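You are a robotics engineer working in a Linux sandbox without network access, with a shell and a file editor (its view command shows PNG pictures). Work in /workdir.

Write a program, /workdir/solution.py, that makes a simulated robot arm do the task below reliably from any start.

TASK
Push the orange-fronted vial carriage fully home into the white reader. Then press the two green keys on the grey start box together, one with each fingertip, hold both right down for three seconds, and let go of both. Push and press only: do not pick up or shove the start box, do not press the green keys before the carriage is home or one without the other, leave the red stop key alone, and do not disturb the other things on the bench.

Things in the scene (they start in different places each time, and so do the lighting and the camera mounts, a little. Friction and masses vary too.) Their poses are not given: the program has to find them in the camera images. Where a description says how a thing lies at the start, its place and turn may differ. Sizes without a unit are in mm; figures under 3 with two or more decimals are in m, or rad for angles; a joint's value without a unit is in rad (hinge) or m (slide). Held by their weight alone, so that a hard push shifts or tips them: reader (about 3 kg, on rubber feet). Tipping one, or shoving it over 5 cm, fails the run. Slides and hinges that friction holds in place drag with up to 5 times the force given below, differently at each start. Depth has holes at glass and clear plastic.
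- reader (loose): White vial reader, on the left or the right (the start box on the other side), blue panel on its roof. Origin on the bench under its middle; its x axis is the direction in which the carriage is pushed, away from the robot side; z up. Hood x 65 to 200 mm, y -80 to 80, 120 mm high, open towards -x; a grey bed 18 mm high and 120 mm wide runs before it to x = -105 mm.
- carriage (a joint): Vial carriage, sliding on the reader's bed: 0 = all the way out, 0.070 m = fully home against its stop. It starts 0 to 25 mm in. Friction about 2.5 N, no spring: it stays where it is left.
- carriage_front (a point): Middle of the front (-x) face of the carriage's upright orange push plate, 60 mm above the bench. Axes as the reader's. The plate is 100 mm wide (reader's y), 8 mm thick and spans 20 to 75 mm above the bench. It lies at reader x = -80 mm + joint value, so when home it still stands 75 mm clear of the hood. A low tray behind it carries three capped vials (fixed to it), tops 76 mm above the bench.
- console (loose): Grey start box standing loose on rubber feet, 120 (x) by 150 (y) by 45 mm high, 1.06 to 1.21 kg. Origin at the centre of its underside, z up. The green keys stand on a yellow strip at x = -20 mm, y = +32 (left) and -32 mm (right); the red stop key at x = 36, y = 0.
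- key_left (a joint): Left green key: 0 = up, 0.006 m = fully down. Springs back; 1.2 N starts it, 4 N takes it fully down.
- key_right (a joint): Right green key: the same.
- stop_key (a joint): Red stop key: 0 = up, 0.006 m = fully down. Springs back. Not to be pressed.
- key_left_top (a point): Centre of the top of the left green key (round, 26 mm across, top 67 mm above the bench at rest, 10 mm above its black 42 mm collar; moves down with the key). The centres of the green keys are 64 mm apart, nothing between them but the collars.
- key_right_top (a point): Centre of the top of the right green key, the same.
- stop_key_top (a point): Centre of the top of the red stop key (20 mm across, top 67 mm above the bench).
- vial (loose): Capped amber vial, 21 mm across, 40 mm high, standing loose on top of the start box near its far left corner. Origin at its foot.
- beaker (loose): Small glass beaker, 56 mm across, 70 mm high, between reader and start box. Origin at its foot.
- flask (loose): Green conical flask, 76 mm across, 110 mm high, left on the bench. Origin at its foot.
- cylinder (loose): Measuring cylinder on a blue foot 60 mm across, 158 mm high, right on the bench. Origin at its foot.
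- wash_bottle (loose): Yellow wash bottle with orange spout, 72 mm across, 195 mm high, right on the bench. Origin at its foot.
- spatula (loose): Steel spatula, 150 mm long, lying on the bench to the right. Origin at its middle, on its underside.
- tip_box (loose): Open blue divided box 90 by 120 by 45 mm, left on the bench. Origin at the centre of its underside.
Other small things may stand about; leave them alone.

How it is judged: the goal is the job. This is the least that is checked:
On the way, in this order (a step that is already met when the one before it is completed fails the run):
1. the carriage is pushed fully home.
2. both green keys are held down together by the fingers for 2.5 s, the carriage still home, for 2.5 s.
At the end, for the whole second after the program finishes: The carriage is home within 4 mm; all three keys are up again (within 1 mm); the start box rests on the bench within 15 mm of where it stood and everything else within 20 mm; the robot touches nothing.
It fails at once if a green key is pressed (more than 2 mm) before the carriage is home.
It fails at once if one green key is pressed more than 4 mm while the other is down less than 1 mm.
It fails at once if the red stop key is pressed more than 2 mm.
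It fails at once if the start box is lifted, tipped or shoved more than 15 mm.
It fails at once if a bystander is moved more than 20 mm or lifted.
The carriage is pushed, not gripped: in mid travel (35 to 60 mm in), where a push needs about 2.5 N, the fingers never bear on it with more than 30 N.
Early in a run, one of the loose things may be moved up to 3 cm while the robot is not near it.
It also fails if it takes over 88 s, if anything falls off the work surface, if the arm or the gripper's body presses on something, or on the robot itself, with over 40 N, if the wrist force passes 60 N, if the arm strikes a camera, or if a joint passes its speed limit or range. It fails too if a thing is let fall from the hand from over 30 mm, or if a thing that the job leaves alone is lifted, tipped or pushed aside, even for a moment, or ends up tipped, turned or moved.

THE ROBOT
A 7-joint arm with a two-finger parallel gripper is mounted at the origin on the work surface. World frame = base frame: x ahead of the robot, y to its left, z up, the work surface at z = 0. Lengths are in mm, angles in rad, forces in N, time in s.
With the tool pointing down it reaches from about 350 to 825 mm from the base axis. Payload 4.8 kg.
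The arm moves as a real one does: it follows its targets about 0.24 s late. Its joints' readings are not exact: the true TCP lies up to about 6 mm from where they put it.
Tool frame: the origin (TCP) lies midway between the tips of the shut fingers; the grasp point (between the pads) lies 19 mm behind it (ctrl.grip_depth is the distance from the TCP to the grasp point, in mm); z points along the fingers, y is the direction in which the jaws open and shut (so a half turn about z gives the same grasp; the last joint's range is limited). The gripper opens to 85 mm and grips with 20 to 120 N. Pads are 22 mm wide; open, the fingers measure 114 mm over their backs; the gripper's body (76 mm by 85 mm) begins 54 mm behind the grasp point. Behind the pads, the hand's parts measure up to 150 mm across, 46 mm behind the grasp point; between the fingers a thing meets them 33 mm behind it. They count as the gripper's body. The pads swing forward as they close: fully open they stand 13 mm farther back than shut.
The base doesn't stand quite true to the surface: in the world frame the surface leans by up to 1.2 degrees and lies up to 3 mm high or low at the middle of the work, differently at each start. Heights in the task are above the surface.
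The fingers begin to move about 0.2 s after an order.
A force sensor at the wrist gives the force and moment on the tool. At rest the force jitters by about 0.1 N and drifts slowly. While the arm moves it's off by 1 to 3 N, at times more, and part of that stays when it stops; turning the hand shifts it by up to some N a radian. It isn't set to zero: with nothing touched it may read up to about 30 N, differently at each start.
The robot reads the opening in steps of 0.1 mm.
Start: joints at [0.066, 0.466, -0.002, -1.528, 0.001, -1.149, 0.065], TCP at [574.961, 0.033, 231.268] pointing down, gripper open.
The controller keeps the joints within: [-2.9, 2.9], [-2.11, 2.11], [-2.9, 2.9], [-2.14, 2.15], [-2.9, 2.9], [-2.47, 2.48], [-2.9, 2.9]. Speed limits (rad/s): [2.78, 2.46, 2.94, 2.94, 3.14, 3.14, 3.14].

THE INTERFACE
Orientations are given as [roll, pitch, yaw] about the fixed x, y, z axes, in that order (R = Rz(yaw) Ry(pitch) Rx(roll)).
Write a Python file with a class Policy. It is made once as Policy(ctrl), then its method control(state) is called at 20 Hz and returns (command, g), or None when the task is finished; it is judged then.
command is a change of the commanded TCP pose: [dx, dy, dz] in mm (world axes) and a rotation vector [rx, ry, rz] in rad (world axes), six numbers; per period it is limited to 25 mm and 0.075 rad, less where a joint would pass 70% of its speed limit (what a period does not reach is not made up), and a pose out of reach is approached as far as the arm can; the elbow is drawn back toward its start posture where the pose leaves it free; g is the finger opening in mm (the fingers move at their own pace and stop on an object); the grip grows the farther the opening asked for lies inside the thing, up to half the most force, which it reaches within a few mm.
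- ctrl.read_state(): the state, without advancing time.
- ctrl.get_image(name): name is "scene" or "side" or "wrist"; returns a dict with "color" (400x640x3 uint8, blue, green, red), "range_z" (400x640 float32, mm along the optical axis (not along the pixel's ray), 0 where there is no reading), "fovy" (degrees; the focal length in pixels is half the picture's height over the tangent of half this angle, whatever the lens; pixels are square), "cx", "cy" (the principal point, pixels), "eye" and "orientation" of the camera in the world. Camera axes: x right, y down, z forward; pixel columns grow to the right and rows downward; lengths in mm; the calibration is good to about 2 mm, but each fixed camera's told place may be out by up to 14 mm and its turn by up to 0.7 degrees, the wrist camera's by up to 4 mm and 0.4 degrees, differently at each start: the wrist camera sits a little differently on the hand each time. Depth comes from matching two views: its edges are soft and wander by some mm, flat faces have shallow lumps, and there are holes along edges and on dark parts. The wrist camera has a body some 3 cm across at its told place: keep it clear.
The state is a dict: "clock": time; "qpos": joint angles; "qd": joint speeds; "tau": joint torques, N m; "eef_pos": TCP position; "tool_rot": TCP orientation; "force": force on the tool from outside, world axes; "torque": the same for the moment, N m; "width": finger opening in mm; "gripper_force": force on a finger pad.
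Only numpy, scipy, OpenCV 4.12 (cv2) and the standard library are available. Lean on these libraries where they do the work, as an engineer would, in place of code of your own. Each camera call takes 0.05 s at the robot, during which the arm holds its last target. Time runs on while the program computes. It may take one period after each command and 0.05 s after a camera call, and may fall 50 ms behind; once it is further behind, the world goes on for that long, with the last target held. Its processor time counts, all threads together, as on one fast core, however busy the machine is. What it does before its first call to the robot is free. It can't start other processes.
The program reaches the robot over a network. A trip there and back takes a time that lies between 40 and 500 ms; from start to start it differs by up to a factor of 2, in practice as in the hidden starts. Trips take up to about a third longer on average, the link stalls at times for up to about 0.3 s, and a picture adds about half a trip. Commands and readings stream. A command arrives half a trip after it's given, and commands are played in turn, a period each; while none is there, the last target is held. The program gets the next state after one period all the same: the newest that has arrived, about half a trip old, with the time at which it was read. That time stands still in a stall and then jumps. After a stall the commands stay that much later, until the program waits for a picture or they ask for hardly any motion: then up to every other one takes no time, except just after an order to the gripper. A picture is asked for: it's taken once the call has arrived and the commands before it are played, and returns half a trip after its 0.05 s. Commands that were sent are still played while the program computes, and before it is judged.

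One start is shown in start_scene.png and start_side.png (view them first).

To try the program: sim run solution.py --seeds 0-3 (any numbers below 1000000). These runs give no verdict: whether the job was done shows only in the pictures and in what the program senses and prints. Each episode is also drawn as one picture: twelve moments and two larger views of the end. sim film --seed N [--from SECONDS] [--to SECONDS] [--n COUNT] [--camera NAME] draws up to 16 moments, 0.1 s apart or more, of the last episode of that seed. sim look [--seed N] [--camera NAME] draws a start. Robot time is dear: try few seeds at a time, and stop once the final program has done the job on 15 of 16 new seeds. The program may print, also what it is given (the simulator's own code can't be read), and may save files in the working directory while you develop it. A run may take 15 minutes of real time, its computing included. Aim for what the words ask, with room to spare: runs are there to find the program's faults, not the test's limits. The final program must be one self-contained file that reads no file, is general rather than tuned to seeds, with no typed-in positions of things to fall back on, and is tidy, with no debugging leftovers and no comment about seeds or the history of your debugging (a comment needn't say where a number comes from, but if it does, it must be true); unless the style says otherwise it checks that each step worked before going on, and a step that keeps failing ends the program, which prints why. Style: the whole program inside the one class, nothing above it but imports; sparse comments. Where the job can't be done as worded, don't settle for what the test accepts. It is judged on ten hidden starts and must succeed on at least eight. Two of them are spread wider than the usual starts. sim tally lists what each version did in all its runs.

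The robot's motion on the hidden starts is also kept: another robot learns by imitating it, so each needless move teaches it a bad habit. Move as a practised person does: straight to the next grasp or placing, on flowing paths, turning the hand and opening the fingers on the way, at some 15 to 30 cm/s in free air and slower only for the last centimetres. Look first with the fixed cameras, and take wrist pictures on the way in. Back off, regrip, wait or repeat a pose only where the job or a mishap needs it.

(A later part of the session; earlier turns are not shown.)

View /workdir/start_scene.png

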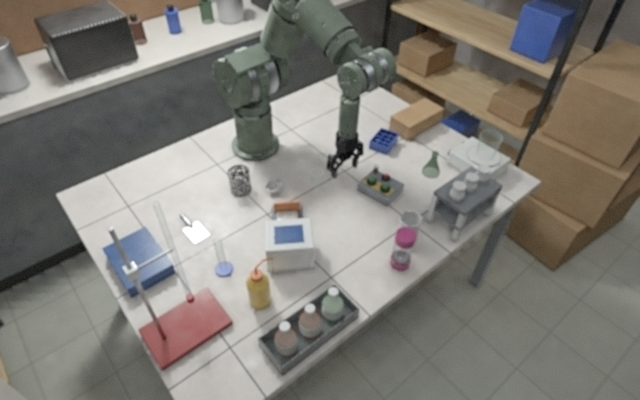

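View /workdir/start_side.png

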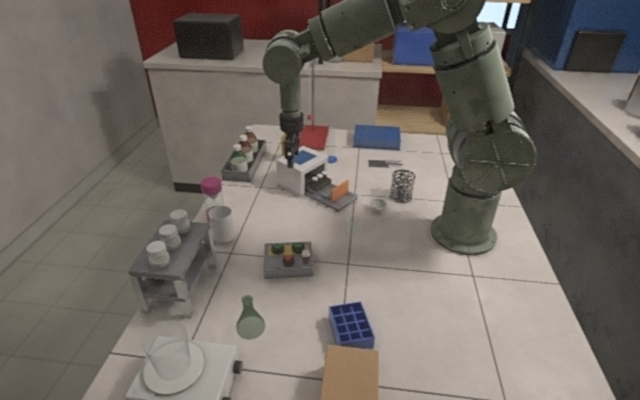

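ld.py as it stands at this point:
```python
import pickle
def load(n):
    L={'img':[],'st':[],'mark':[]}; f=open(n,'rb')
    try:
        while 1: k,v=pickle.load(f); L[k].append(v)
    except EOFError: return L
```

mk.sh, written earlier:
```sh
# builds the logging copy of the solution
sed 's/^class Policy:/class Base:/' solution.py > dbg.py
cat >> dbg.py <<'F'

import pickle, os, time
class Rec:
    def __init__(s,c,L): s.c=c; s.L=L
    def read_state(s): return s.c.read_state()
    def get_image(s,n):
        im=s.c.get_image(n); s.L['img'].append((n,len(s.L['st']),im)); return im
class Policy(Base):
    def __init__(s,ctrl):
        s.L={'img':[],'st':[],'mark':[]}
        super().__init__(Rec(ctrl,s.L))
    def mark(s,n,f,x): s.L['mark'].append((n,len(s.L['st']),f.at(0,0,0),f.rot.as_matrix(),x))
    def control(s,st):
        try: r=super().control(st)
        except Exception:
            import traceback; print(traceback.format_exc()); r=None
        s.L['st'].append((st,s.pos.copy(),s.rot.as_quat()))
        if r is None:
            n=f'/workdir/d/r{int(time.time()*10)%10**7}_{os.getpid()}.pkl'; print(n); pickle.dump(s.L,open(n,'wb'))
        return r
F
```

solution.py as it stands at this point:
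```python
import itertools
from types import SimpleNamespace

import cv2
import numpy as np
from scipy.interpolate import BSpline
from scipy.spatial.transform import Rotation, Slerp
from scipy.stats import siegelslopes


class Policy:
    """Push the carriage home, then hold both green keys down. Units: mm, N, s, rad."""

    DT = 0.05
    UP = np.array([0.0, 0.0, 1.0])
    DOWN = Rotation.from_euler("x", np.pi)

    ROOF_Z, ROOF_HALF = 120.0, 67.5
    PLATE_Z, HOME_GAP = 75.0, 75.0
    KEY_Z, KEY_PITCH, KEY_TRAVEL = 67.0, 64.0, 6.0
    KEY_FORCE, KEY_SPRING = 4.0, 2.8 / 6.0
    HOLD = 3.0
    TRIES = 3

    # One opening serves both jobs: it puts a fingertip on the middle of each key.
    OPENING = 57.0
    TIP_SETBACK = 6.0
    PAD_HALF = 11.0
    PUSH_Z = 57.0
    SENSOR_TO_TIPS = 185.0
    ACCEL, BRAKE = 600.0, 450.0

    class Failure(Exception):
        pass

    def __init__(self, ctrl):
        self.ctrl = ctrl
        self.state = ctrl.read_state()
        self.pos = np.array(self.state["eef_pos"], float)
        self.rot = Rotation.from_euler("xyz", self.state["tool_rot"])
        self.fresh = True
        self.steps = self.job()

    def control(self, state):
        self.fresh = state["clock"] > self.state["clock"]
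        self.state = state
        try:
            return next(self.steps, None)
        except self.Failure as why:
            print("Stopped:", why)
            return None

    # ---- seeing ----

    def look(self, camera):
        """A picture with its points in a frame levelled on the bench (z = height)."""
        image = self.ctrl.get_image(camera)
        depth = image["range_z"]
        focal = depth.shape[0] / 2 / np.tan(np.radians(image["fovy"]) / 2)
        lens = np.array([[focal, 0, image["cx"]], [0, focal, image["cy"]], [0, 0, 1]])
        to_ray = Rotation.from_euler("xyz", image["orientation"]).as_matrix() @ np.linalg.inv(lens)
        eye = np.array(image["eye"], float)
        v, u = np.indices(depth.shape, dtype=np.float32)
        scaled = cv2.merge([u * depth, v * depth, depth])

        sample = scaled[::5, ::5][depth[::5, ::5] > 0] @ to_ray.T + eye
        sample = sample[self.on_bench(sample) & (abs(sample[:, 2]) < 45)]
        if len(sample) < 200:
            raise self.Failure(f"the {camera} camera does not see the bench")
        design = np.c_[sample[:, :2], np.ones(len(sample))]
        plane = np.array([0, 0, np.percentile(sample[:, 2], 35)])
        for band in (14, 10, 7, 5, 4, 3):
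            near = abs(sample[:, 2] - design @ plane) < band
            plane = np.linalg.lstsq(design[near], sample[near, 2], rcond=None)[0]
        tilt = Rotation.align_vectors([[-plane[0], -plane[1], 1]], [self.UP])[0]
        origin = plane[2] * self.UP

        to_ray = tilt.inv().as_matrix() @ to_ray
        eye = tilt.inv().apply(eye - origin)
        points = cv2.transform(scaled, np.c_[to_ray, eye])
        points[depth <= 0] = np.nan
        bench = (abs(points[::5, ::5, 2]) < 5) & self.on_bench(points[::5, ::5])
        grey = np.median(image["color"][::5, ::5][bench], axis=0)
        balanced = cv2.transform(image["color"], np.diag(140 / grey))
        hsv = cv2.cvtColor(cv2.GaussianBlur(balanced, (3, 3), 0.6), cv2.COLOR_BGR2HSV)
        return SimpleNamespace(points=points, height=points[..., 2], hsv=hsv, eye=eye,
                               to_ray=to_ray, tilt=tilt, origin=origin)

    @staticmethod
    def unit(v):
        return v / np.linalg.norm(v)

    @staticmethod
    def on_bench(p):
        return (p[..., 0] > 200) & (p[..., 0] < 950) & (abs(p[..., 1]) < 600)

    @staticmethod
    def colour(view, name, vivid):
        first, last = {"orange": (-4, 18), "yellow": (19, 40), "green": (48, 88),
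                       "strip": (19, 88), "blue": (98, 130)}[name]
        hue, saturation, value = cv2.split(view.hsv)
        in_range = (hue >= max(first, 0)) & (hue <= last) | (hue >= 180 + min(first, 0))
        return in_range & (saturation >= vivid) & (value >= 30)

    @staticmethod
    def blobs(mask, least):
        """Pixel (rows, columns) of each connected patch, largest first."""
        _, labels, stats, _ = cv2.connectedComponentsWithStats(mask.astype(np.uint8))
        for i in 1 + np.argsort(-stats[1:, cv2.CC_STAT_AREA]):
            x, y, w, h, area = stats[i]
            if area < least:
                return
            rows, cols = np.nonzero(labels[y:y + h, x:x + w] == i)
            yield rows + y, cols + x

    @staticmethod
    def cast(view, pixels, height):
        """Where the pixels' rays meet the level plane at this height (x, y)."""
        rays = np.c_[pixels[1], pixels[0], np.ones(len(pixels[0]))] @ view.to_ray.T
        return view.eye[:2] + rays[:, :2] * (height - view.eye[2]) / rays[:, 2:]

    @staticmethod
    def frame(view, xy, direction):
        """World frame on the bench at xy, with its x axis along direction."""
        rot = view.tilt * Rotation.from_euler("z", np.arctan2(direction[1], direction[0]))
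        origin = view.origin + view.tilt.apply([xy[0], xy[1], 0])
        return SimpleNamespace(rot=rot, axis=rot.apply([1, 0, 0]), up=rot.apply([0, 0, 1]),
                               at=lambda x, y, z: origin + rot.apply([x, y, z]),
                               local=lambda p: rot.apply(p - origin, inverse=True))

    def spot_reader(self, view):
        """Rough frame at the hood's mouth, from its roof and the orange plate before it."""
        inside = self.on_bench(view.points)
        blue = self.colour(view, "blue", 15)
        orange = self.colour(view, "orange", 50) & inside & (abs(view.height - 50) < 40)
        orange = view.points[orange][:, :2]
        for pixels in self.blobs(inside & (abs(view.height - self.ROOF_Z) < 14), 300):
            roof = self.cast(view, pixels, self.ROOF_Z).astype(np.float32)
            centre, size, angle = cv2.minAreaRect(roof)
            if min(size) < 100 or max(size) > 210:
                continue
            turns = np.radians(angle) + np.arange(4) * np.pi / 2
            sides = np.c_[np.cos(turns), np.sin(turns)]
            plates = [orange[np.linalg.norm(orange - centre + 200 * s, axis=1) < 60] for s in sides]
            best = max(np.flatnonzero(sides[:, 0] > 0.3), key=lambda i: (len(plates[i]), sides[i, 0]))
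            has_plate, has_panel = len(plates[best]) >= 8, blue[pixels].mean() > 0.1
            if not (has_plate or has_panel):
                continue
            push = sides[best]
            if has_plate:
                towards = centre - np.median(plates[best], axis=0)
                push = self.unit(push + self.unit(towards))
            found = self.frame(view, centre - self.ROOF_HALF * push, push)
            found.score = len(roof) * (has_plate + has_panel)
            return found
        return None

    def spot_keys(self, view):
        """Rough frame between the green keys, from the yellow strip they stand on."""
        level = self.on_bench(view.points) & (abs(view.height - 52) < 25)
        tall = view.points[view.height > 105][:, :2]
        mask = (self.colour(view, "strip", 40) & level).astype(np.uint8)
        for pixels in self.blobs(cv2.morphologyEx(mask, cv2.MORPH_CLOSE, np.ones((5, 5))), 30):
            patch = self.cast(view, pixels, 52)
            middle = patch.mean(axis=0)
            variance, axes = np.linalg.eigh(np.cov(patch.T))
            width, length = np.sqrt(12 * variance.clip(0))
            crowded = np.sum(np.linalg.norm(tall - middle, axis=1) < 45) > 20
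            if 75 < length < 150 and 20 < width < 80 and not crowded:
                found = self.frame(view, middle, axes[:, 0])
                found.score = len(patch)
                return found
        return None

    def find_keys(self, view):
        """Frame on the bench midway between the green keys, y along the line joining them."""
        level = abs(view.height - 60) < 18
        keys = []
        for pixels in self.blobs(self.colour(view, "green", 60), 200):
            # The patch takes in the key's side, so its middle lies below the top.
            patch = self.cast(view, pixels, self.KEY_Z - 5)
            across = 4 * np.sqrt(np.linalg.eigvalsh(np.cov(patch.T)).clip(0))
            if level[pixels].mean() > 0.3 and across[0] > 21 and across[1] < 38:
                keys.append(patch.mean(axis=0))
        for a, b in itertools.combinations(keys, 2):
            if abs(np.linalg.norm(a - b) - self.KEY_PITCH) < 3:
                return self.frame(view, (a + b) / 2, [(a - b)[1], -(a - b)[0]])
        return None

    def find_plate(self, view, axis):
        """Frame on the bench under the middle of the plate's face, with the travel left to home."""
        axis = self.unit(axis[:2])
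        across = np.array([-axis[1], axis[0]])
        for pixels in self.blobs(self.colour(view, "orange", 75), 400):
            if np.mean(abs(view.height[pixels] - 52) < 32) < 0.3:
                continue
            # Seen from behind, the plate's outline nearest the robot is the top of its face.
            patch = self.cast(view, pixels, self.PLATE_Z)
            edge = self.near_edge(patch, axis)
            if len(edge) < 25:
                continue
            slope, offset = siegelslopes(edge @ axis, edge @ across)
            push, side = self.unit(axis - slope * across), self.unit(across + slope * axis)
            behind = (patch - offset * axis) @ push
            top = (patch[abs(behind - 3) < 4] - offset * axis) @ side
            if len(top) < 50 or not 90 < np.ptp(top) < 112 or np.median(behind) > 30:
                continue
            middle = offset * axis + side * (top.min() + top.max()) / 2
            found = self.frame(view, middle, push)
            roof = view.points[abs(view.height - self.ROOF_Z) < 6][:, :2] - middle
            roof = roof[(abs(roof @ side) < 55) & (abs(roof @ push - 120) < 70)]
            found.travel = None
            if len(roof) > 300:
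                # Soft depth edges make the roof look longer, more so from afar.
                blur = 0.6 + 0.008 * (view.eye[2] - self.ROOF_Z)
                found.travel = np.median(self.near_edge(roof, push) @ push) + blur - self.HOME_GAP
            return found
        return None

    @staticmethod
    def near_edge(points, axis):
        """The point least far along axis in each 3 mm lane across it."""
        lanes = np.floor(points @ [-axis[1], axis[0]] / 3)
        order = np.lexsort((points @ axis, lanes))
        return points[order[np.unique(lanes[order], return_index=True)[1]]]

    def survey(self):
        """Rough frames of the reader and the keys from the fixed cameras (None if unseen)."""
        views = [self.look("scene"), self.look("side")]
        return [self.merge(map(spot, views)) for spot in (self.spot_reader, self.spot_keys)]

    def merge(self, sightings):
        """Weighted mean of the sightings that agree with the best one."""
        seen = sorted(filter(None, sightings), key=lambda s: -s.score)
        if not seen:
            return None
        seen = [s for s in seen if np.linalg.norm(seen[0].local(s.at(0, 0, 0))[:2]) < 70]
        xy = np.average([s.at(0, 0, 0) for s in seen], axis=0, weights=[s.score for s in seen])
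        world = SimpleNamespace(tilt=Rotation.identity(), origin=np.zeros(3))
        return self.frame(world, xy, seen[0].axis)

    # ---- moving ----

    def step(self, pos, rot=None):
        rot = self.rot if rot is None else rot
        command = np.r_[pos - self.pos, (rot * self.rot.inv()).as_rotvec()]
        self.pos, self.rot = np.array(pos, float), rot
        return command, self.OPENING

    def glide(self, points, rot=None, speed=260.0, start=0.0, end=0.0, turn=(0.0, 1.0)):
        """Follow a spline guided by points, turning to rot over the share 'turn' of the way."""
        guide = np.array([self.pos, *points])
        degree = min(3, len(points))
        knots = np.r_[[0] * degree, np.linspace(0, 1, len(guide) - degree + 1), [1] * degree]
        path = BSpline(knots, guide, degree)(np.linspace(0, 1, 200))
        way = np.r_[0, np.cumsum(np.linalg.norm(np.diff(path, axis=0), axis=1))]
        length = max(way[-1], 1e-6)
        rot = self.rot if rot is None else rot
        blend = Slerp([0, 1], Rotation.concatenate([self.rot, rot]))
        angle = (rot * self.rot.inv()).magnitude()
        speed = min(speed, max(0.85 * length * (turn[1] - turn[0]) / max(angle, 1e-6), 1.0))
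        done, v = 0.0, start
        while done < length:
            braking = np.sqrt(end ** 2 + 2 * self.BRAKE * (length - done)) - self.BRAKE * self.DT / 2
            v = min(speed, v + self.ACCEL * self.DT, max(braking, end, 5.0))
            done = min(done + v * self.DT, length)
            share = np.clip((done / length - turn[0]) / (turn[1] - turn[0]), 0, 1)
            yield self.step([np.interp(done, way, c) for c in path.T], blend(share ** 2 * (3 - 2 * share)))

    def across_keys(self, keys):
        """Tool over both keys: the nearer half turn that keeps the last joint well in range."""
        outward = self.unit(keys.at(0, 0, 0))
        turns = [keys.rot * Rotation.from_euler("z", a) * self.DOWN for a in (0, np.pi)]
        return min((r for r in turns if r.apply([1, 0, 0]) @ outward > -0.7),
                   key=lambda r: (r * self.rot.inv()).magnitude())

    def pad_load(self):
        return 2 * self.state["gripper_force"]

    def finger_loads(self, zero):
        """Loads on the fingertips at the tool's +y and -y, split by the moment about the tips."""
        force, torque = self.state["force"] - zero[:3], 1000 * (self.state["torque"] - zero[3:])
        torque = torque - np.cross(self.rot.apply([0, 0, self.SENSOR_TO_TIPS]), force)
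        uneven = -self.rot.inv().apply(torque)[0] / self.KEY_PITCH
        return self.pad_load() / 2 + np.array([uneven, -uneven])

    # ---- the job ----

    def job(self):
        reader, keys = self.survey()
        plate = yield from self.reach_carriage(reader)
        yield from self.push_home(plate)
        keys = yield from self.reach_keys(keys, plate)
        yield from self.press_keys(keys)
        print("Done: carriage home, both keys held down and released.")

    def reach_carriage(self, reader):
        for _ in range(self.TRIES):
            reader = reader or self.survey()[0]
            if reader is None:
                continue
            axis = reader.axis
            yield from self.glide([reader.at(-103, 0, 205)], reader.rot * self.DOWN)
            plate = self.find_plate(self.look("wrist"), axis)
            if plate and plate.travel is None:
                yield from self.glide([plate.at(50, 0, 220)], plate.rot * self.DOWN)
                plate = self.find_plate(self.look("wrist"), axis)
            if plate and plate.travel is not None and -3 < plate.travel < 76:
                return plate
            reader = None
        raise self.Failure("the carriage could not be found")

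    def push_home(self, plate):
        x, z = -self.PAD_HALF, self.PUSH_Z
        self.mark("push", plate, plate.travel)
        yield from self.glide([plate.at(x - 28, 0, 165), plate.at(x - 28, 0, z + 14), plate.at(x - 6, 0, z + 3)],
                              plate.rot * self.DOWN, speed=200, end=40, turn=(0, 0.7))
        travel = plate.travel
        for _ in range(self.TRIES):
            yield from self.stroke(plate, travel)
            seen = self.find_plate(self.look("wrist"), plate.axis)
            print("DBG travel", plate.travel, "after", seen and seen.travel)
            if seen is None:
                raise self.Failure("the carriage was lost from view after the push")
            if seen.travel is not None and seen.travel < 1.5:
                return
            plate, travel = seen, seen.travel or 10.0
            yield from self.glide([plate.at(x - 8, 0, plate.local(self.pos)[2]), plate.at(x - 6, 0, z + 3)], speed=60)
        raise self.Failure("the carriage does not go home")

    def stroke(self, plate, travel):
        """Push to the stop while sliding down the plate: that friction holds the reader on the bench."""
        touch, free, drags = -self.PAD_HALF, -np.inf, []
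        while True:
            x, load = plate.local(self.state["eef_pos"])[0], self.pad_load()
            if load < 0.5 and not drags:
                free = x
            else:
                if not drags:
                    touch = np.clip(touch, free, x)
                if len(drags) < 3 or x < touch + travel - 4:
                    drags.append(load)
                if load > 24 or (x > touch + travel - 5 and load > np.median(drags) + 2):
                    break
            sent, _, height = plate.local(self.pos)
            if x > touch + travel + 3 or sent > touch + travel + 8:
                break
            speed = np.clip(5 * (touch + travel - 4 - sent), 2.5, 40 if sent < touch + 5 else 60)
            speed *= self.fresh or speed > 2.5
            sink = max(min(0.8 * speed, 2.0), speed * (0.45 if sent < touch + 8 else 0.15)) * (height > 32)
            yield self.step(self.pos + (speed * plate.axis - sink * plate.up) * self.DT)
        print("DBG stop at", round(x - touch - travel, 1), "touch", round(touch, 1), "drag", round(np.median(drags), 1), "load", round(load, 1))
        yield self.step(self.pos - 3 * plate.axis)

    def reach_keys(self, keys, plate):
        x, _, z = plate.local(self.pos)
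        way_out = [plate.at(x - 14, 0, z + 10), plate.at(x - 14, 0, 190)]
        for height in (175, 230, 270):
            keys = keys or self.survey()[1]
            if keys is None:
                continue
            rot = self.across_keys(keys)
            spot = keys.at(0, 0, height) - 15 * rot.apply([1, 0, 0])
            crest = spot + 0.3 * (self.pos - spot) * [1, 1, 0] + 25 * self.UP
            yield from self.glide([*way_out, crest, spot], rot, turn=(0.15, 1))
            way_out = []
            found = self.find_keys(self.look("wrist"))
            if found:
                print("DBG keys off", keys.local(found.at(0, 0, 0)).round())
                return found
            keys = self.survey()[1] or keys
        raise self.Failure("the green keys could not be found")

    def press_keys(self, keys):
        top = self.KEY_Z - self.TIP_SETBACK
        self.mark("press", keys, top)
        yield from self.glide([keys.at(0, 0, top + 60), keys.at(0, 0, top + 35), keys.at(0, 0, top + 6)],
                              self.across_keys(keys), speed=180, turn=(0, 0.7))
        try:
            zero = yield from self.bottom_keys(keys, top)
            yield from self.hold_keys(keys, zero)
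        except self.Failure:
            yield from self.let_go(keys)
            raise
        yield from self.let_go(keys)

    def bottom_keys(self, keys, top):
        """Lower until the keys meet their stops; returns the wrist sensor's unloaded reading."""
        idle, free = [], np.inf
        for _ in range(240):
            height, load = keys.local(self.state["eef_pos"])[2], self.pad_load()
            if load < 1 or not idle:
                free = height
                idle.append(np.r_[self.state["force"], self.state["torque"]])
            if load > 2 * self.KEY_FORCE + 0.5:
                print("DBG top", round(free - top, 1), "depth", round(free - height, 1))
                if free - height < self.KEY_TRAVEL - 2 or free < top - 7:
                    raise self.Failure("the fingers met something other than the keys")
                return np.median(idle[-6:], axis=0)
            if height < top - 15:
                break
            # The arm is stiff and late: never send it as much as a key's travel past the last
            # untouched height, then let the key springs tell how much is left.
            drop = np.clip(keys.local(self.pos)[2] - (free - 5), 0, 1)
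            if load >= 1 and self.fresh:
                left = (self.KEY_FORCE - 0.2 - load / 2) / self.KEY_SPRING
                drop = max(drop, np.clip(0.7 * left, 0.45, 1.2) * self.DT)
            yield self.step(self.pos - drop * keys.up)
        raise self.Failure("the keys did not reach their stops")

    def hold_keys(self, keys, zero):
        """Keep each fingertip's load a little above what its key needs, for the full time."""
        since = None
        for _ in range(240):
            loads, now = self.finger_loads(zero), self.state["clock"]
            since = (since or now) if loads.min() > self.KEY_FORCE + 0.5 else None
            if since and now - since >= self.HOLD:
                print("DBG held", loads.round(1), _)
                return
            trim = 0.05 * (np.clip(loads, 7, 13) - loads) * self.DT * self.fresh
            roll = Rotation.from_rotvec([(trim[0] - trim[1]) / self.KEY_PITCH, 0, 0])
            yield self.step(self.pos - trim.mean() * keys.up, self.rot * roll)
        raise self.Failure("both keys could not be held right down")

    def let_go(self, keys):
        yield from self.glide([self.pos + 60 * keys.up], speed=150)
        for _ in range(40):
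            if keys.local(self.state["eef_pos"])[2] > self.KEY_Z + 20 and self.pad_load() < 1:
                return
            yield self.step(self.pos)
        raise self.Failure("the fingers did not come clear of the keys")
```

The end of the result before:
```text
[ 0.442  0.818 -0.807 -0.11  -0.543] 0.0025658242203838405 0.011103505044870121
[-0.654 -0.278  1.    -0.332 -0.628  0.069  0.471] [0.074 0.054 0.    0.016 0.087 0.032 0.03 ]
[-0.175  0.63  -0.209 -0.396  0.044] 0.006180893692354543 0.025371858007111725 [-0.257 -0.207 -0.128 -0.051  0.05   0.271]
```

```bash
cd /workdir; python3 - <<'E'
s=open('solution.py').read()
s=s.replace('''    ACCEL, BRAKE = 600.0, 450.0
''','''    ACCEL, BRAKE = 600.0, 450.0

    JOINT_AXES = np.array([[0, 0, 1], [0, 1, 0], [0, 0, 1], [0, -1, 0], [0, 0, 1], [0, -1, 0], [0, 0, 1]])
    LINKS = np.array([[0, 55, 347], [0, 55, 232], [0, -42, 232], [0, -42, 201],
                      [0, -32, 201], [0, -32, 183], [0, 0, 183]])
    ELBOW_TIME, ELBOW_PER_YAW = 2.0, 0.24
''')
s=s.replace("        self.fresh = True\n","        self.home = np.array(self.state[\"qpos\"])\n        self.fresh = True\n")
s=s.replace('''    def pad_load(self):''','''    def elbow_offset(self):
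        """How far joint 3 is from where the controller draws it, once the hand has turned as told."""
        q = np.array(self.state["qpos"])
        rot, point, twists = np.eye(3), np.zeros(3), []
        turns = Rotation.from_rotvec(self.JOINT_AXES * q[:, None]).as_matrix()
        for axis, link, turn in zip(self.JOINT_AXES, self.LINKS, turns):
            twists.append(np.r_[np.cross(point, rot @ axis) / 1000, rot @ axis])
            rot = rot @ turn
            point = point + rot @ link
        free = np.linalg.svd(np.transpose(twists))[2][-1]
        free = free[1:6] / free[2]
        behind = (self.rot * Rotation.from_euler("xyz", self.state["tool_rot"]).inv()).as_rotvec()[2]
        return free @ (q - self.home)[1:6] / (free @ free) + self.ELBOW_PER_YAW * behind

    def pad_load(self):''')
s=s.replace('''            yield from self.glide([*way_out, crest, spot], rot, turn=(0.15, 1))
''','''            short = Rotation.from_euler("z", -0.15) * rot
            yield from self.glide([*way_out, crest, spot], short, turn=(0.15, 1))
''')
a=s.index('    def press_keys'); b=s.index('        try:\n            zero')
s=s[:a]+'''    def press_keys(self, keys):
        top = self.KEY_Z - self.TIP_SETBACK
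        self.mark("press", keys, top)
        yield from self.come_down(keys, top)
'''+s[b:]
a=s.index('        try:\n            zero'); b=s.index('    def bottom_keys')
s=s[:a]+'''        try:
            for _ in range(self.TRIES):
                zero = yield from self.bottom_keys(keys, top)
                if (yield from self.hold_keys(keys, zero)):
                    break
                yield from self.rise(keys, top + 6)
            else:
                raise self.Failure("both keys could not be held right down")
        except self.Failure:
            yield from self.rise(keys, top + 55)
            raise
        yield from self.rise(keys, top + 55)

    def come_down(self, keys, top):
        """Descend to just over the keys, ending with the turn of the hand that settles the elbow.

        An elbow still swinging back from below its rest angle reverses the shoulder, whose friction
        then lets the hand sink hard onto the keys. Turning anticlockwise takes that swing away.
        """
        aligned = self.across_keys(keys)
        yaw = (self.rot * aligned.inv()).as_rotvec()[2]
        first = np.clip(yaw, -0.2, 0)
        offset = (self.elbow_offset() - self.ELBOW_PER_YAW * (yaw - first)) * np.exp(-0.9 / self.ELBOW_TIME)
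        for seconds in np.arange(0.6, 3.5, 0.1):
            fade = np.exp(-seconds / 2 / self.ELBOW_TIME)
            last = max(first + (0.008 - offset * fade ** 2) / (self.ELBOW_PER_YAW * fade), 0)
            if last < 0.15 and last - first < 0.35 * seconds:
                break
        print("DBG elbow", round(offset, 3), "first", round(first, 2), "last", round(last, 2), "T", round(seconds, 1))
        first, last = (Rotation.from_rotvec(a * keys.up) * aligned for a in (first, min(last, 0.15)))
        slow = 16 / seconds
        yield from self.glide([keys.at(0, 0, top + 70), keys.at(0, 0, top + 45), keys.at(0, 0, top + 21)],
                              first, speed=180, end=slow, turn=(0, 0.8))
        yield from self.glide([keys.at(0, 0, top + 5)], last, speed=slow, start=slow, end=slow)

'''+s[b:]
s=s.replace("max(braking, end, 5.0))","max(braking, end or 5.0))")
s=s.replace('''                print("DBG held", loads.round(1), _)
                return
''','''                print("DBG held", loads.round(1), _, round(self.elbow_offset(), 4))
                return True
            if self.pad_load() > 32:
                print("DBG overload")
                break
''')
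s=s.replace('''        raise self.Failure("both keys could not be held right down")

    def let_go(self, keys):
        yield from self.glide([self.pos + 60 * keys.up], speed=150)
        for _ in range(40):
            if keys.local(self.state["eef_pos"])[2] > self.KEY_Z + 20 and self.pad_load() < 1:''','''        return False

    def rise(self, keys, height):
        yield from self.glide([keys.at(0, 0, height)], speed=150)
        for _ in range(40):
            if keys.local(self.state["eef_pos"])[2] > height - 6 and self.pad_load() < 1:''')
s=s.replace('''round(free - height, 1))''','''round(free - height, 1), "elbow", round(self.elbow_offset(), 4))''')
s=s.replace("np.clip(0.7 * left, 0.45, 1.2)","np.clip(1.0 * left, 0.7, 1.5)")
open('solution.py','w').write(s)
E
sh mk.sh; sim run dbg.py --seeds 0-3
```

```text
seed 0: ran (39.06 s)
  peaks (forces smoothed over 0.04 s; joint_speed as a share of its limit): {'wrist_N': 38.23, 'joint_speed': 0.25}
  printed:
    /workdir/d/r2233021_9969.pkl
    DBG stop at 0.1 touch -11.0 drag 7.7 load 11.5
    DBG travel 49.93078452003678 after 0.03164967907189009
    DBG keys off [ 2. -1.  1.]
    DBG elbow -0.082 first -0.06 last 0.17 T 3.4
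    DBG top 1.2 depth 6.4 elbow 0.0043
    DBG overload
    DBG top 1.0 depth 6.1 elbow -0.0008
    DBG overload
    DBG top 0.9 depth 6.1 elbow -0.0002
    DBG held [12.4  7.6] 80 -0.0004
    Done: carriage home, both keys held down and released.
seed 1: ran (19.72 s)
  peaks (forces smoothed over 0.04 s; joint_speed as a share of its limit): {'wrist_N': 31.71, 'joint_speed': 0.2}
  printed:
    /workdir/d/r2233021_9974.pkl
    DBG stop at 0.7 touch -10.9 drag 11.6 load 15.0
    DBG travel 63.151277860472675 after -0.6077177590003799
    DBG keys off [ 7. -3. -3.]
    DBG elbow 0.011 first -0.16 last 0 T 0.6
    DBG top 0.2 depth 6.2 elbow 0.0153
    DBG held [12.1 12. ] 71 0.0054
    Done: carriage home, both keys held down and released.
seed 2: ran (21.67 s)
  peaks (forces smoothed over 0.04 s; joint_speed as a share of its limit): {'wrist_N': 19.25, 'joint_speed': 0.3}
  printed:
    /workdir/d/r2233021_9972.pkl
    DBG stop at 0.7 touch -11.0 drag 4.3 load 6.5
    DBG travel 61.957144406006506 after -0.14378046099224662
    DBG keys off [12. 18. -6.]
    DBG elbow -0.06 first -0.17 last 0.07 T 0.8
    DBG top 2.3 depth 6.4 elbow 0.0063
    DBG held [ 8.1 11. ] 87 0.0046
    Done: carriage home, both keys held down and released.
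seed 3: ran (30.19 s)
  peaks (forces smoothed over 0.04 s; joint_speed as a share of its limit): {'wrist_N': 36.92, 'joint_speed': 0.5}
  printed:
    /workdir/d/r2233021_9973.pkl
    DBG stop at -2.5 touch -10.5 drag 12.3 load 14.7
    DBG travel 62.398971900345686 after -0.03652057712017154
    DBG keys off [ -3. -10.   0.]
    DBG elbow -0.101 first -0.1 last 0.16 T 3.4
    DBG top -0.8 depth 6.0 elbow 0.0046
    DBG overload
    DBG top -0.3 depth 6.6 elbow -0.0002
    DBG held [9.  7.7] 62 -0.0002
    Done: carriage home, both keys held down and released.
seed 0 drawn, picture: /workdir/pics/film_20_0.png
seed 1 drawn, picture: /workdir/pics/film_20_1.png
seed 2 drawn, picture: /workdir/pics/film_20_2.png
seed 3 drawn, picture: /workdir/pics/film_20_3.png
4 run
```

```bash
cd /workdir; cat > an3.py <<'E'
import sys,numpy as np
from ld import load
from scipy.spatial.transform import Rotation as Ro
np.set_printoptions(suppress=True,linewidth=220,precision=2)
L=load(sys.argv[1]); m=L['mark'][1]; S=L['st']; a=m[1]+int(sys.argv[2]); b=min(len(S),m[1]+int(sys.argv[3])); ev=int(sys.argv[4])
q0=S[a][0]['qpos']
for i in range(a,b,ev):
    st,c,q=S[i]; e=(Ro.from_quat(q)*Ro.from_quat(S[a][2]).inv()).as_rotvec()@m[3]
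    print(i,'%.2f'%st['clock'],'cz %.2f'%((c-m[2])@m[3])[2],(st['eef_pos']-m[2])@m[3],'F',(st['force']@m[3]).round(1),'gf %.1f'%st['gripper_force'],'roll %.1f'%(1e3*e[0]),'dq',((st['qpos']-q0)*1e3).round(1),'tau',st['tau'][[0,1,2,3,5]].round(0))
E
python3 an3.py d/r2233021_9969.pkl 80 360 4; echo; python3 an3.py d/r2233021_9973.pkl 90 210 4
```

```text
252 13.71 cz 66.94 [-0.64 -0.5  70.4 ] F [ 1.1 -4.2 -7. ] gf 0.0 roll 0.0 dq [0. 0. 0. 0. 0. 0. 0.] tau [-22. -82.   7.  -2.   6.]
256 13.92 cz 66.00 [-0.87 -0.66 69.92] F [ 1.2 -4.2 -7. ] gf 0.0 roll -0.0 dq [-1.7 -0.   2.3 -1.3 -1.7  2.4 -8.4] tau [-22. -61.   7.  -2.   6.]
260 14.12 cz 64.46 [-1.06 -0.87 69.46] F [ 1.4 -4.6 -6.7] gf 0.0 roll -0.0 dq [ -2.5   0.2   3.6  -2.2  -2.6   4.5 -14. ] tau [-22. -38.   7.  -2.   6.]
264 14.32 cz 62.47 [-0.65 -0.56 67.47] F [ 1.4 -4.4 -6.7] gf 0.0 roll -0.0 dq [ -2.7   3.6   4.   -2.9  -2.7   6.7 -16.4] tau [-22. -45.   7.  -2.   6.]
268 14.53 cz 60.00 [-0.34 -0.12 65.  ] F [ 1.  -4.6 -6.7] gf 0.0 roll -0.0 dq [ -2.8   7.9   4.   -3.6  -2.7   9.8 -17.3] tau [-21. -50.   6.  -2.   6.]
272 14.72 cz 58.35 [-0.6  -0.21 63.35] F [ 0.9 -4.3 -6.9] gf 0.0 roll -0.0 dq [ -2.8  10.5   4.   -4.4  -2.6  14.1 -17.9] tau [-20. -44.   6.  -2.   6.]
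276 14.93 cz 57.05 [-0.59 -0.06 61.05] F [ 1.5 -5.5 -4.6] gf 1.3 roll -0.0 dq [ -2.8  14.4   4.   -5.4  -2.7  18.5 -18.3] tau [-18. -48.   5.  -3.   6.]
280 15.12 cz 56.75 [-0.65  0.03 59.23] F [ 4.5 -7.6 -2.5] gf 2.2 roll -0.0 dq [ -2.7  17.4   4.   -6.2  -2.6  22.2 -18.7] tau [-16. -46.   3.  -3.   6.]
284 15.32 cz 56.45 [-0.72  0.06 58.07] F [ 5.  -8.6 -1.5] gf 2.7 roll -0.0 dq [ -2.7  19.4   4.   -6.6  -2.6  24.6 -19. ] tau [-14. -48.   2.  -3.   6.]
288 15.52 cz 56.15 [-0.75  0.09 57.62] F [ 5.6 -8.3 -1.1] gf 2.9 roll -0.0 dq [ -2.7  20.2   4.   -6.7  -2.6  25.5 -19.3] tau [-13. -45.   1.  -3.   6.]
292 15.72 cz 55.85 [-0.73  0.1  57.28] F [ 5.8 -8.9 -0.8] gf 3.1 roll -0.0 dq [ -2.7  20.7   4.   -6.8  -2.6  26.1 -19.5] tau [-12. -45.  -1.  -3.   6.]
296 15.93 cz 55.57 [-0.77  0.14 56.99] F [ 6.2 -8.9 -0.8] gf 3.2 roll -0.0 dq [ -2.8  21.2   4.   -6.9  -2.6  26.6 -19.7] tau [-11. -45.  -2.  -3.   6.]
300 16.12 cz 55.36 [-0.81  0.06 56.69] F [ 6.5 -9.1 -0.4] gf 3.4 roll -0.0 dq [ -2.7  21.8   4.1  -6.9  -2.6  27.3 -19.9] tau [-10. -45.  -3.  -3.   7.]
304 16.31 cz 55.20 [-0.81  0.08 56.43] F [ 6.7 -8.9  0.1] gf 3.5 roll -0.0 dq [ -2.8  22.3   4.1  -6.9  -2.6  27.7 -20.1] tau [-10. -45.  -3.  -3.   7.]
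308 16.52 cz 55.09 [-0.83  0.1  56.17] F [ 7.2 -9.3  0.3] gf 3.6 roll -0.0 dq [ -2.7  22.7   4.1  -7.   -2.6  28.1 -20.2] tau [ -9. -45.  -4.  -3.   7.]
312 16.69 cz 54.95 [-0.81  0.13 56.02] F [ 7.5 -9.3  0.3] gf 3.7 roll -0.0 dq [ -2.7  23.    4.1  -7.   -2.6  28.3 -20.3] tau [ -8. -45.  -5.  -3.   7.]
316 16.92 cz 54.81 [-0.83  0.08 55.89] F [ 7.5 -9.5  0.4] gf 3.7 roll -0.0 dq [ -2.7  23.3   4.1  -7.   -2.6  28.6 -20.4] tau [ -7. -45.  -6.  -3.   7.]
320 17.12 cz 54.79 [-0.82  0.1  55.8 ] F [ 7.8 -9.1  3.4] gf 5.2 roll 0.3 dq [ -2.7  23.4   4.1  -7.   -2.6  28.7 -20.3] tau [ -6. -44.  -7.  -3.   7.]
324 17.32 cz 54.77 [-0.83  0.16 55.71] F [ 8.2 -9.   5.2] gf 6.2 roll 0.8 dq [ -2.8  23.6   4.   -7.1  -2.6  28.8 -20.8] tau [ -5. -43.  -8.  -2.   7.]
328 17.52 cz 54.76 [-0.84  0.14 55.69] F [ 8.  -9.3  6.9] gf 7.0 roll 1.2 dq [ -2.7  23.7   4.   -7.   -2.6  28.8 -20.8] tau [ -2. -42.  -9.  -2.   7.]
332 17.71 cz 54.74 [-0.87  0.16 55.64] F [ 7.5 -9.4  8.5] gf 7.8 roll 1.7 dq [ -2.8  23.8   4.   -6.9  -2.6  28.9 -20.8] tau [  1. -41. -11.  -1.   7.]
336 17.93 cz 54.73 [-0.82  0.14 55.57] F [  7.1 -10.   10.4] gf 8.8 roll 2.1 dq [ -2.7  23.9   4.   -6.9  -2.6  28.8 -20.8] tau [  4. -40. -13.   0.   6.]
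340 18.12 cz 54.72 [-0.84  0.18 55.55] F [  6.9 -10.3  12.5] gf 9.8 roll 2.7 dq [ -2.7  24.    4.   -6.9  -2.7  28.9 -20.8] tau [  8. -39. -14.   1.   6.]
344 18.32 cz 54.73 [-0.82  0.15 55.54] F [  6.7 -10.5  14.6] gf 10.8 roll 3.1 dq [ -2.7  24.    4.1  -6.9  -2.6  28.8 -20.8] tau [ 11. -38. -16.   2.   6.]
348 18.52 cz 54.74 [-0.8   0.18 55.5 ] F [  6.6 -10.6  16.8] gf 11.9 roll 3.4 dq [ -2.7  24.1   4.   -6.9  -2.7  28.8 -20.8] tau [ 14. -36. -18.   3.   6.]
352 18.70 cz 54.75 [-0.79  0.16 55.47] F [  6.5 -10.9  18.1] gf 12.6 roll 4.0 dq [ -2.7  24.1   4.1  -6.9  -2.7  28.8 -20.8] tau [ 16. -36. -19.   3.   5.]
356 18.91 cz 54.78 [-0.79  0.17 55.43] F [  6.5 -11.   19.5] gf 13.3 roll 4.7 dq [ -2.6  24.2   4.   -6.9  -2.6  28.9 -20.8] tau [ 20. -35. -20.   4.   5.]
360 19.12 cz 54.80 [-0.75  0.07 55.42] F [ 2.1 -5.9 21. ] gf 14.0 roll 5.5 dq [ -2.3  24.3   3.9  -6.8  -2.7  28.9 -20.2] tau [ 19. -34. -21.   5.   5.]
364 19.32 cz 54.83 [-0.73  0.15 55.44] F [ 0.8 -8.7 20.7] gf 13.9 roll 6.3 dq [ -1.5  24.4   3.1  -6.8  -2.7  28.9 -19.6] tau [ 19. -34. -20.   6.   4.]
368 19.52 cz 54.85 [-0.72  0.15 55.43] F [-1.8 -9.  21.3] gf 14.1 roll 7.0 dq [ -0.9  24.5   2.6  -6.8  -2.7  29.1 -19. ] tau [ 19. -33. -19.   8.   3.]
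372 19.73 cz 54.88 [-0.64  0.09 55.39] F [-4.5 -9.4 21.9] gf 14.4 roll 7.8 dq [ -0.   24.7   2.   -6.7  -2.8  29.  -18.3] tau [ 20. -32. -19.   9.   3.]
376 19.91 cz 54.90 [-0.61  0.18 55.38] F [-7.  -9.6 22.2] gf 14.6 roll 8.6 dq [  0.5  24.9   1.4  -6.7  -2.8  29.1 -17.6] tau [ 21. -31. -18.  10.   2.]
380 20.12 cz 54.93 [-0.58  0.14 55.41] F [-9.6 -9.8 22.9] gf 14.8 roll 9.4 dq [  1.3  25.    0.8  -6.6  -2.8  29.1 -16.4] tau [ 21. -30. -18.  12.   2.]
384 20.32 cz 54.95 [-0.52  0.11 55.39] F [-12.  -10.   23.4] gf 15.1 roll 10.1 dq [  2.   25.1   0.4  -6.6  -2.8  29.2 -15.8] tau [ 22. -29. -17.  13.   1.]
388 20.52 cz 54.98 [-0.48  0.15 55.36] F [-14.5 -10.2  24. ] gf 15.3 roll 10.8 dq [  2.7  25.3  -0.2  -6.6  -2.8  29.2 -15.2] tau [ 22. -28. -17.  14.   1.]
392 20.72 cz 55.00 [-0.51  0.14 55.35] F [-13.8 -10.2  24.8] gf 15.9 roll 11.4 dq [  3.5  25.4  -0.4  -6.6  -4.2  29.3 -13.8] tau [ 22. -28. -18.  15.  -0.]
396 20.92 cz 65.47 [-0.5   0.2  55.33] F [-13.  -12.2  25.3] gf 16.1 roll 11.4 dq [  4.1  25.6  -0.7  -6.5  -4.8  29.2 -13.1] tau [ 21. -27. -17.  17.  -1.]
400 21.12 cz 67.00 [-0.45  0.18 55.37] F [-15.2 -12.2  23.4] gf 15.0 roll 11.4 dq [  4.8  25.6  -1.2  -6.5  -4.9  29.3 -12.5] tau [ 22. -82. -18.  24.  -9.]
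404 21.31 cz 67.00 [ 2.78  1.89 56.7 ] F [-4.2 -7.1 -0.8] gf 3.3 roll 11.4 dq [  5.4  23.2  -1.5  -6.3  -4.8  17.1 -10.8] tau [  20. -117.  -21.   33.   -8.]
408 21.52 cz 67.00 [ 4.12  2.51 60.06] F [-0.6 -6.9 -3.9] gf 1.8 roll 11.4 dq [ 5.9 17.1 -2.  -6.1 -4.8  8.1 -9.5] tau [  24. -111.  -23.   45.   -7.]
412 21.73 cz 65.00 [ 1.55  1.39 64.45] F [ 1.1 -4.6 -6.7] gf 0.0 roll 11.4 dq [ 9.8 12.8 -5.5 -0.  -7.6  1.7 -8. ] tau [  19. -112.  -19.   42.   -6.]
416 21.93 cz 61.93 [ 0.2  -0.2  66.93] F [ 1.2 -4.9 -6.5] gf 0.0 roll 11.4 dq [11.6  9.6 -6.2  2.6 -8.2  0.1 -7.3] tau [  19. -103.  -21.   42.   -6.]
420 22.12 cz 61.93 [ 0.09 -0.26 67.05] F [ 1.2 -4.5 -6.9] gf 0.0 roll 11.4 dq [11.9  9.5 -6.3  2.8 -8.4  0.1 -7. ] tau [ 19. -62. -20.  39.   2.]
424 22.15 cz 61.93 [ 0.12 -0.27 67.05] F [ 1.3 -4.5 -7. ] gf 0.0 roll 11.4 dq [11.9  9.5 -6.3  2.8 -8.4  0.1 -7.1] tau [ 19. -55. -20.  38.   4.]
428 22.52 cz 58.73 [-0.92 -0.72 63.73] F [ 1.3 -4.8 -7. ] gf 0.0 roll 11.4 dq [11.9 15.8 -6.4  2.8 -8.3  7.7 -6.9] tau [ 16. -55. -17.  28.   6.]
432 22.71 cz 57.61 [-1.17 -0.77 62.61] F [ 0.9 -4.8 -7. ] gf 0.0 roll 11.4 dq [11.9 17.9 -6.4  2.7 -8.4 10.1 -6.9] tau [ 14. -45. -15.  21.   6.]
436 22.93 cz 56.81 [-1.83 -1.16 60.91] F [ 4.4 -4.6 -3.8] gf 1.4 roll 11.4 dq [11.9 21.  -6.3  2.7 -8.3 14.6 -6.9] tau [ 10. -47. -10.   9.   7.]
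440 23.12 cz 56.51 [-2.07 -1.22 59.36] F [ 5.4 -3.3 -2.6] gf 2.1 roll 11.4 dq [11.9 24.  -6.3  2.8 -8.3 17.4 -6.9] tau [  7. -51.  -6.  -3.   7.]
444 23.29 cz 56.21 [-2.1  -1.11 58.47] F [ 0.1 -8.5 -1.7] gf 2.5 roll 11.4 dq [11.9 24.8 -6.3  1.1 -8.3 20.9 -6.9] tau [  4. -47.  -2.  -4.   5.]
448 23.52 cz 55.91 [-2.06 -1.1  58.32] F [ 0.2 -8.5 -1.7] gf 2.6 roll 11.4 dq [11.9 24.8 -6.3  0.5 -8.3 21.9 -6.9] tau [  3. -41.  -1.  -6.   5.]
452 23.72 cz 55.61 [-2.07 -1.1  58.2 ] F [ 0.5 -8.4 -1.4] gf 2.7 roll 11.4 dq [11.9 24.8 -6.3  0.2 -8.3 22.5 -6.9] tau [  3. -40.  -1.  -5.   5.]
456 23.93 cz 55.31 [-2.08 -1.02 57.57] F [ 0.1 -9.7 -1.2] gf 3.0 roll 11.4 dq [11.9 26.  -6.3  0.2 -8.4 23.4 -6.9] tau [  2. -46.  -1.  -6.   5.]
460 24.06 cz 55.09 [-2.1  -1.02 57.37] F [ 0.9 -9.8 -1.1] gf 3.0 roll 11.4 dq [11.9 26.4 -6.3  0.2 -8.3 23.6 -6.9] tau [  2. -45.  -1.  -6.   5.]
464 24.32 cz 55.02 [-2.13 -1.01 57.08] F [ 1.9 -9.7 -0.5] gf 3.2 roll 11.4 dq [11.9 26.9 -6.3  0.2 -8.3 24.2 -6.8] tau [  2. -45.  -1.  -7.   5.]
468 24.50 cz 54.77 [-2.1  -1.03 56.96] F [ 2.2 -9.6 -0.6] gf 3.2 roll 11.4 dq [11.9 27.2 -6.3  0.2 -8.3 24.3 -6.9] tau [  2. -45.  -1.  -7.   5.]
472 24.73 cz 54.61 [-2.11 -1.02 56.79] F [ 3.3 -9.4 -0.4] gf 3.3 roll 11.4 dq [11.9 27.4 -6.3  0.1 -8.3 24.6 -6.9] tau [  2. -44.  -0.  -8.   5.]
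476 24.93 cz 54.43 [-2.11 -1.06 56.58] F [ 3.8 -9.7 -0.2] gf 3.4 roll 11.4 dq [12.  27.8 -6.2  0.1 -8.3 25.  -6.9] tau [  2. -45.  -0.  -8.   5.]
480 25.12 cz 54.28 [-2.15 -1.02 56.42] F [ 4.2 -9.6 -0.1] gf 3.5 roll 11.4 dq [11.9 28.2 -6.3  0.2 -8.3 25.2 -6.9] tau [  2. -45.  -0.  -8.   6.]
484 25.32 cz 54.14 [-2.16 -1.01 56.26] F [ 4.7 -9.6  0.1] gf 3.6 roll 11.4 dq [11.9 28.5 -6.3  0.2 -8.3 25.5 -6.9] tau [  2. -45.  -0.  -9.   6.]
488 25.50 cz 54.00 [-2.17 -1.03 56.15] F [ 5.1 -9.8  0.2] gf 3.6 roll 11.4 dq [11.9 28.7 -6.3  0.2 -8.3 25.6 -6.9] tau [  2. -45.  -0.  -9.   6.]
492 25.73 cz 53.89 [-2.14 -0.98 55.85] F [  2.6 -12.    2.3] gf 4.5 roll 11.2 dq [11.9 28.9 -6.3 -0.5 -8.3 26.9 -6.9] tau [  2. -44.  -0.  -5.   5.]
496 25.78 cz 53.88 [-2.13 -0.95 55.82] F [  2.7 -12.3   3. ] gf 4.9 roll 10.9 dq [11.9 28.9 -6.3 -0.6 -8.3 27.  -6.9] tau [  2. -43.  -0.  -6.   5.]
500 26.12 cz 53.85 [-2.11 -0.98 55.83] F [  2.8 -12.1   3. ] gf 4.9 roll 10.3 dq [11.9 28.9 -6.2 -0.6 -8.3 27.1 -6.9] tau [  1. -42.   0.  -6.   5.]
504 26.32 cz 53.83 [-2.17 -0.98 55.85] F [  2.8 -12.1   2.9] gf 4.9 roll 9.6 dq [11.9 28.9 -6.3 -0.6 -8.3 27.1 -6.9] tau [ -2. -43.   2.  -7.   6.]
508 26.52 cz 53.81 [-2.19 -0.98 55.81] F [  5.5 -10.9   3.3] gf 5.1 roll 9.0 dq [11.9 28.9 -6.3 -0.6 -8.3 27.3 -6.9] tau [ -7. -45.   3.  -8.   5.]
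512 26.73 cz 53.79 [-2.19 -1.04 55.82] F [  6.3 -10.4   3.6] gf 5.2 roll 8.3 dq [11.9 28.9 -6.2 -0.6 -8.2 27.4 -6.9] tau [-10. -46.   5.  -9.   6.]
516 26.92 cz 53.77 [-2.13 -0.98 55.6 ] F [  4.5 -12.2   9.5] gf 8.3 roll 7.6 dq [12.  28.9 -6.2 -1.4 -8.3 28.6 -6.9] tau [-14. -48.   6.  -7.   5.]
520 26.92 cz 53.77 [-2.13 -0.98 55.6 ] F [  4.5 -12.2   9.5] gf 8.3 roll 7.6 dq [12.  28.9 -6.2 -1.4 -8.3 28.6 -6.9] tau [-14. -48.   6.  -7.   5.]
524 27.32 cz 53.75 [-2.12 -1.09 55.61] F [ 1.8 -7.5 10. ] gf 8.4 roll 6.9 dq [11.9 28.8 -6.  -1.4 -8.4 28.6 -8.1] tau [-19. -50.   7.  -9.   6.]
528 27.51 cz 53.74 [-2.07 -1.08 55.58] F [ 1.8 -7.6 10. ] gf 8.4 roll 6.3 dq [11.9 28.9 -6.  -1.4 -8.4 28.5 -8.1] tau [-22. -51.   8.  -9.   6.]

240 13.22 cz 64.30 [-0.47 -1.16 69.3 ] F [-1.1 -1.3  0.1] gf 0.0 roll 0.0 dq [0. 0. 0. 0. 0. 0. 0.] tau [-20. -59.   7.  -2.   6.]
244 13.39 cz 63.62 [-0.51 -1.52 68.62] F [-1.4 -1.4  0.1] gf 0.0 roll 0.0 dq [-0.1  1.   0.1 -0.5  0.1  2.6 -2.7] tau [-19. -39.   6.  -2.   6.]
248 13.61 cz 60.34 [-0.36 -0.43 65.34] F [-1.4 -1.4 -0.7] gf 0.0 roll 0.0 dq [-0.1  6.7  0.1 -0.8  0.1  4.7 -4.1] tau [-15. -59.   1.  -2.   6.]
252 13.83 cz 59.03 [-0.46 -0.71 64.03] F [-1.5 -1.7  0.4] gf 0.0 roll 0.0 dq [-0.   9.1  0.1 -0.8 -0.   7.4 -4.8] tau [ -9. -45.  -6.  -4.   6.]
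256 14.03 cz 56.82 [-0.58 -1.04 61.82] F [-0.5 -1.5  0.4] gf 0.0 roll 0.0 dq [-0.1 12.9  0.1 -1.2  0.  12.  -5.4] tau [ -2. -52. -14.  -4.   6.]
260 14.21 cz 55.17 [-0.44 -0.09 59.59] F [-0.6 -1.1  2.7] gf 1.3 roll 0.0 dq [-0.1 16.2  0.1 -2.7  0.  14.8 -5.8] tau [  5. -54. -22.  -1.   6.]
264 14.42 cz 54.87 [-1.49 -0.42 58.38] F [ 1.8 -0.5  4. ] gf 1.8 roll 0.0 dq [-0.1 18.7 -1.5 -2.7  0.3 18.6 -6.3] tau [ 15. -46. -21.  -3.   6.]
268 14.62 cz 54.57 [-1.51 -0.42 56.42] F [ 1.4 -0.7  5.6] gf 2.7 roll 0.0 dq [-0.  22.2 -2.5 -2.7  3.  22.1 -6.7] tau [ 24. -54. -22.  -5.   6.]
272 14.82 cz 54.27 [-1.52 -0.49 55.76] F [ 0.5 -0.1  6.2] gf 3.0 roll 0.0 dq [ 0.4 23.4 -3.1 -2.7  3.4 23.4 -7.3] tau [ 21. -50. -21.  -5.   6.]
276 14.93 cz 54.04 [-1.5  -0.47 55.67] F [0.8 0.4 6.2] gf 3.1 roll 0.0 dq [ 0.8 23.6 -3.5 -2.7  3.4 23.7 -7.3] tau [ 21. -49. -21.  -5.   6.]
280 15.23 cz 53.93 [-1.52 -0.41 55.23] F [1.6 0.4 6.5] gf 3.3 roll 0.0 dq [ 1.3 24.5 -3.9 -2.8  3.4 24.4 -7.8] tau [ 21. -50. -21.  -5.   6.]
284 15.42 cz 53.73 [-1.49 -0.44 55.08] F [-1.3  0.1  6.8] gf 3.4 roll 0.0 dq [ 1.5 24.8 -4.3 -2.7  4.1 24.8 -7.8] tau [ 22. -49. -20.  -5.   6.]
288 15.62 cz 53.57 [-1.54 -0.45 54.84] F [ 1.4 -0.9  7. ] gf 3.5 roll 0.0 dq [ 1.5 25.3 -4.7 -2.7  5.  25.4 -8.4] tau [ 24. -49. -21.  -4.   6.]
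292 15.82 cz 53.43 [-1.54 -0.41 54.59] F [ 1.8 -1.4  7.2] gf 3.6 roll 0.0 dq [ 1.5 25.7 -4.9 -2.7  5.6 25.8 -9. ] tau [ 24. -49. -22.  -4.   6.]
296 16.01 cz 53.29 [-1.53 -0.42 54.48] F [-0.2 -1.4  7.4] gf 3.6 roll 0.0 dq [ 2.3 26.  -5.6 -2.7  5.5 26.3 -8.9] tau [ 21. -49. -21.  -4.   6.]
300 16.23 cz 53.15 [-1.53 -0.42 54.3 ] F [ 0.2 -1.6  7.8] gf 3.7 roll 0.0 dq [ 2.5 26.4 -5.8 -2.6  5.5 26.5 -9. ] tau [ 21. -49. -21.  -3.   6.]
304 16.43 cz 53.07 [-1.53 -0.38 54.18] F [ 1.1 -1.6  9.9] gf 4.8 roll 0.1 dq [ 2.8 26.6 -6.1 -2.7  5.6 26.8 -9.5] tau [ 21. -48. -21.  -3.   6.]
308 16.63 cz 53.05 [-1.55 -0.39 54.16] F [ 1.6 -1.5 11.6] gf 5.7 roll 0.5 dq [ 3.  26.7 -6.3 -2.7  5.6 26.8 -9.5] tau [ 21. -47. -21.  -3.   6.]
312 16.83 cz 53.03 [-1.53 -0.43 54.12] F [ 1.7 -2.4 13.2] gf 6.6 roll 1.0 dq [ 3.3 26.9 -6.5 -2.6  5.6 27.  -9.5] tau [ 20. -46. -21.  -2.   6.]
316 17.03 cz 53.02 [-1.59 -0.34 54.08] F [ 0.5 -5.  14.8] gf 7.3 roll 1.4 dq [  3.3  27.   -7.   -2.6   6.6  27.  -10. ] tau [ 22. -44. -21.  -0.   5.]
320 17.23 cz 53.01 [-1.52 -0.37 54.01] F [ 0.2 -5.8 17.1] gf 8.4 roll 1.8 dq [  3.3  27.1  -6.9  -2.5   6.5  27.1 -10. ] tau [ 23. -43. -22.   2.   4.]
324 17.39 cz 53.00 [-1.51 -0.33 53.95] F [ 0.4 -6.  19.4] gf 9.6 roll 2.1 dq [  3.3  27.2  -6.9  -2.5   6.6  27.  -10. ] tau [ 24. -42. -23.   3.   4.]
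328 17.62 cz 53.00 [-1.54 -0.28 53.9 ] F [ 0.5 -6.3 22.2] gf 11.0 roll 2.3 dq [  3.3  27.3  -7.   -2.5   6.6  27.1 -10. ] tau [ 26. -40. -23.   5.   3.]
332 17.82 cz 53.01 [-1.52 -0.29 53.93] F [-0.6 -9.  21.4] gf 10.5 roll 2.5 dq [  4.2  27.5  -7.7  -2.4   6.5  27.1 -10. ] tau [ 20. -40. -20.   6.   2.]
336 18.02 cz 53.01 [-1.51 -0.24 53.9 ] F [-0.6 -9.7 22.3] gf 11.0 roll 2.7 dq [  4.4  27.5  -7.9  -2.5   6.6  27.1 -10. ] tau [ 21. -39. -20.   8.   2.]
340 18.22 cz 53.02 [-1.56 -0.25 53.93] F [ -0.7 -10.2  23.3] gf 11.5 roll 2.8 dq [  4.5  27.5  -8.   -2.4   6.5  27.1 -10. ] tau [ 21. -38. -20.   8.   1.]
344 18.40 cz 53.03 [-1.53 -0.2  53.89] F [ -0.6 -10.5  23.9] gf 11.7 roll 3.1 dq [  4.7  27.6  -8.1  -2.4   6.5  27.1 -10.1] tau [ 21. -38. -20.   9.   1.]
348 18.63 cz 53.04 [-1.52 -0.2  53.88] F [ -0.8 -11.1  24.8] gf 12.2 roll 3.4 dq [  4.8  27.6  -8.3  -2.4   6.5  27.1 -10. ] tau [ 21. -37. -20.  10.   0.]
352 18.83 cz 53.05 [-1.52 -0.23 53.89] F [ -0.9 -11.7  25.8] gf 12.7 roll 3.7 dq [  4.9  27.7  -8.3  -2.4   6.6  27.2 -10. ] tau [ 21. -37. -20.  11.  -0.]
356 19.02 cz 53.06 [-1.52 -0.21 53.85] F [ -0.9 -12.1  26.9] gf 13.2 roll 4.1 dq [  5.   27.8  -8.4  -2.4   6.5  27.2 -10. ] tau [ 21. -36. -20.  13.  -1.]
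```

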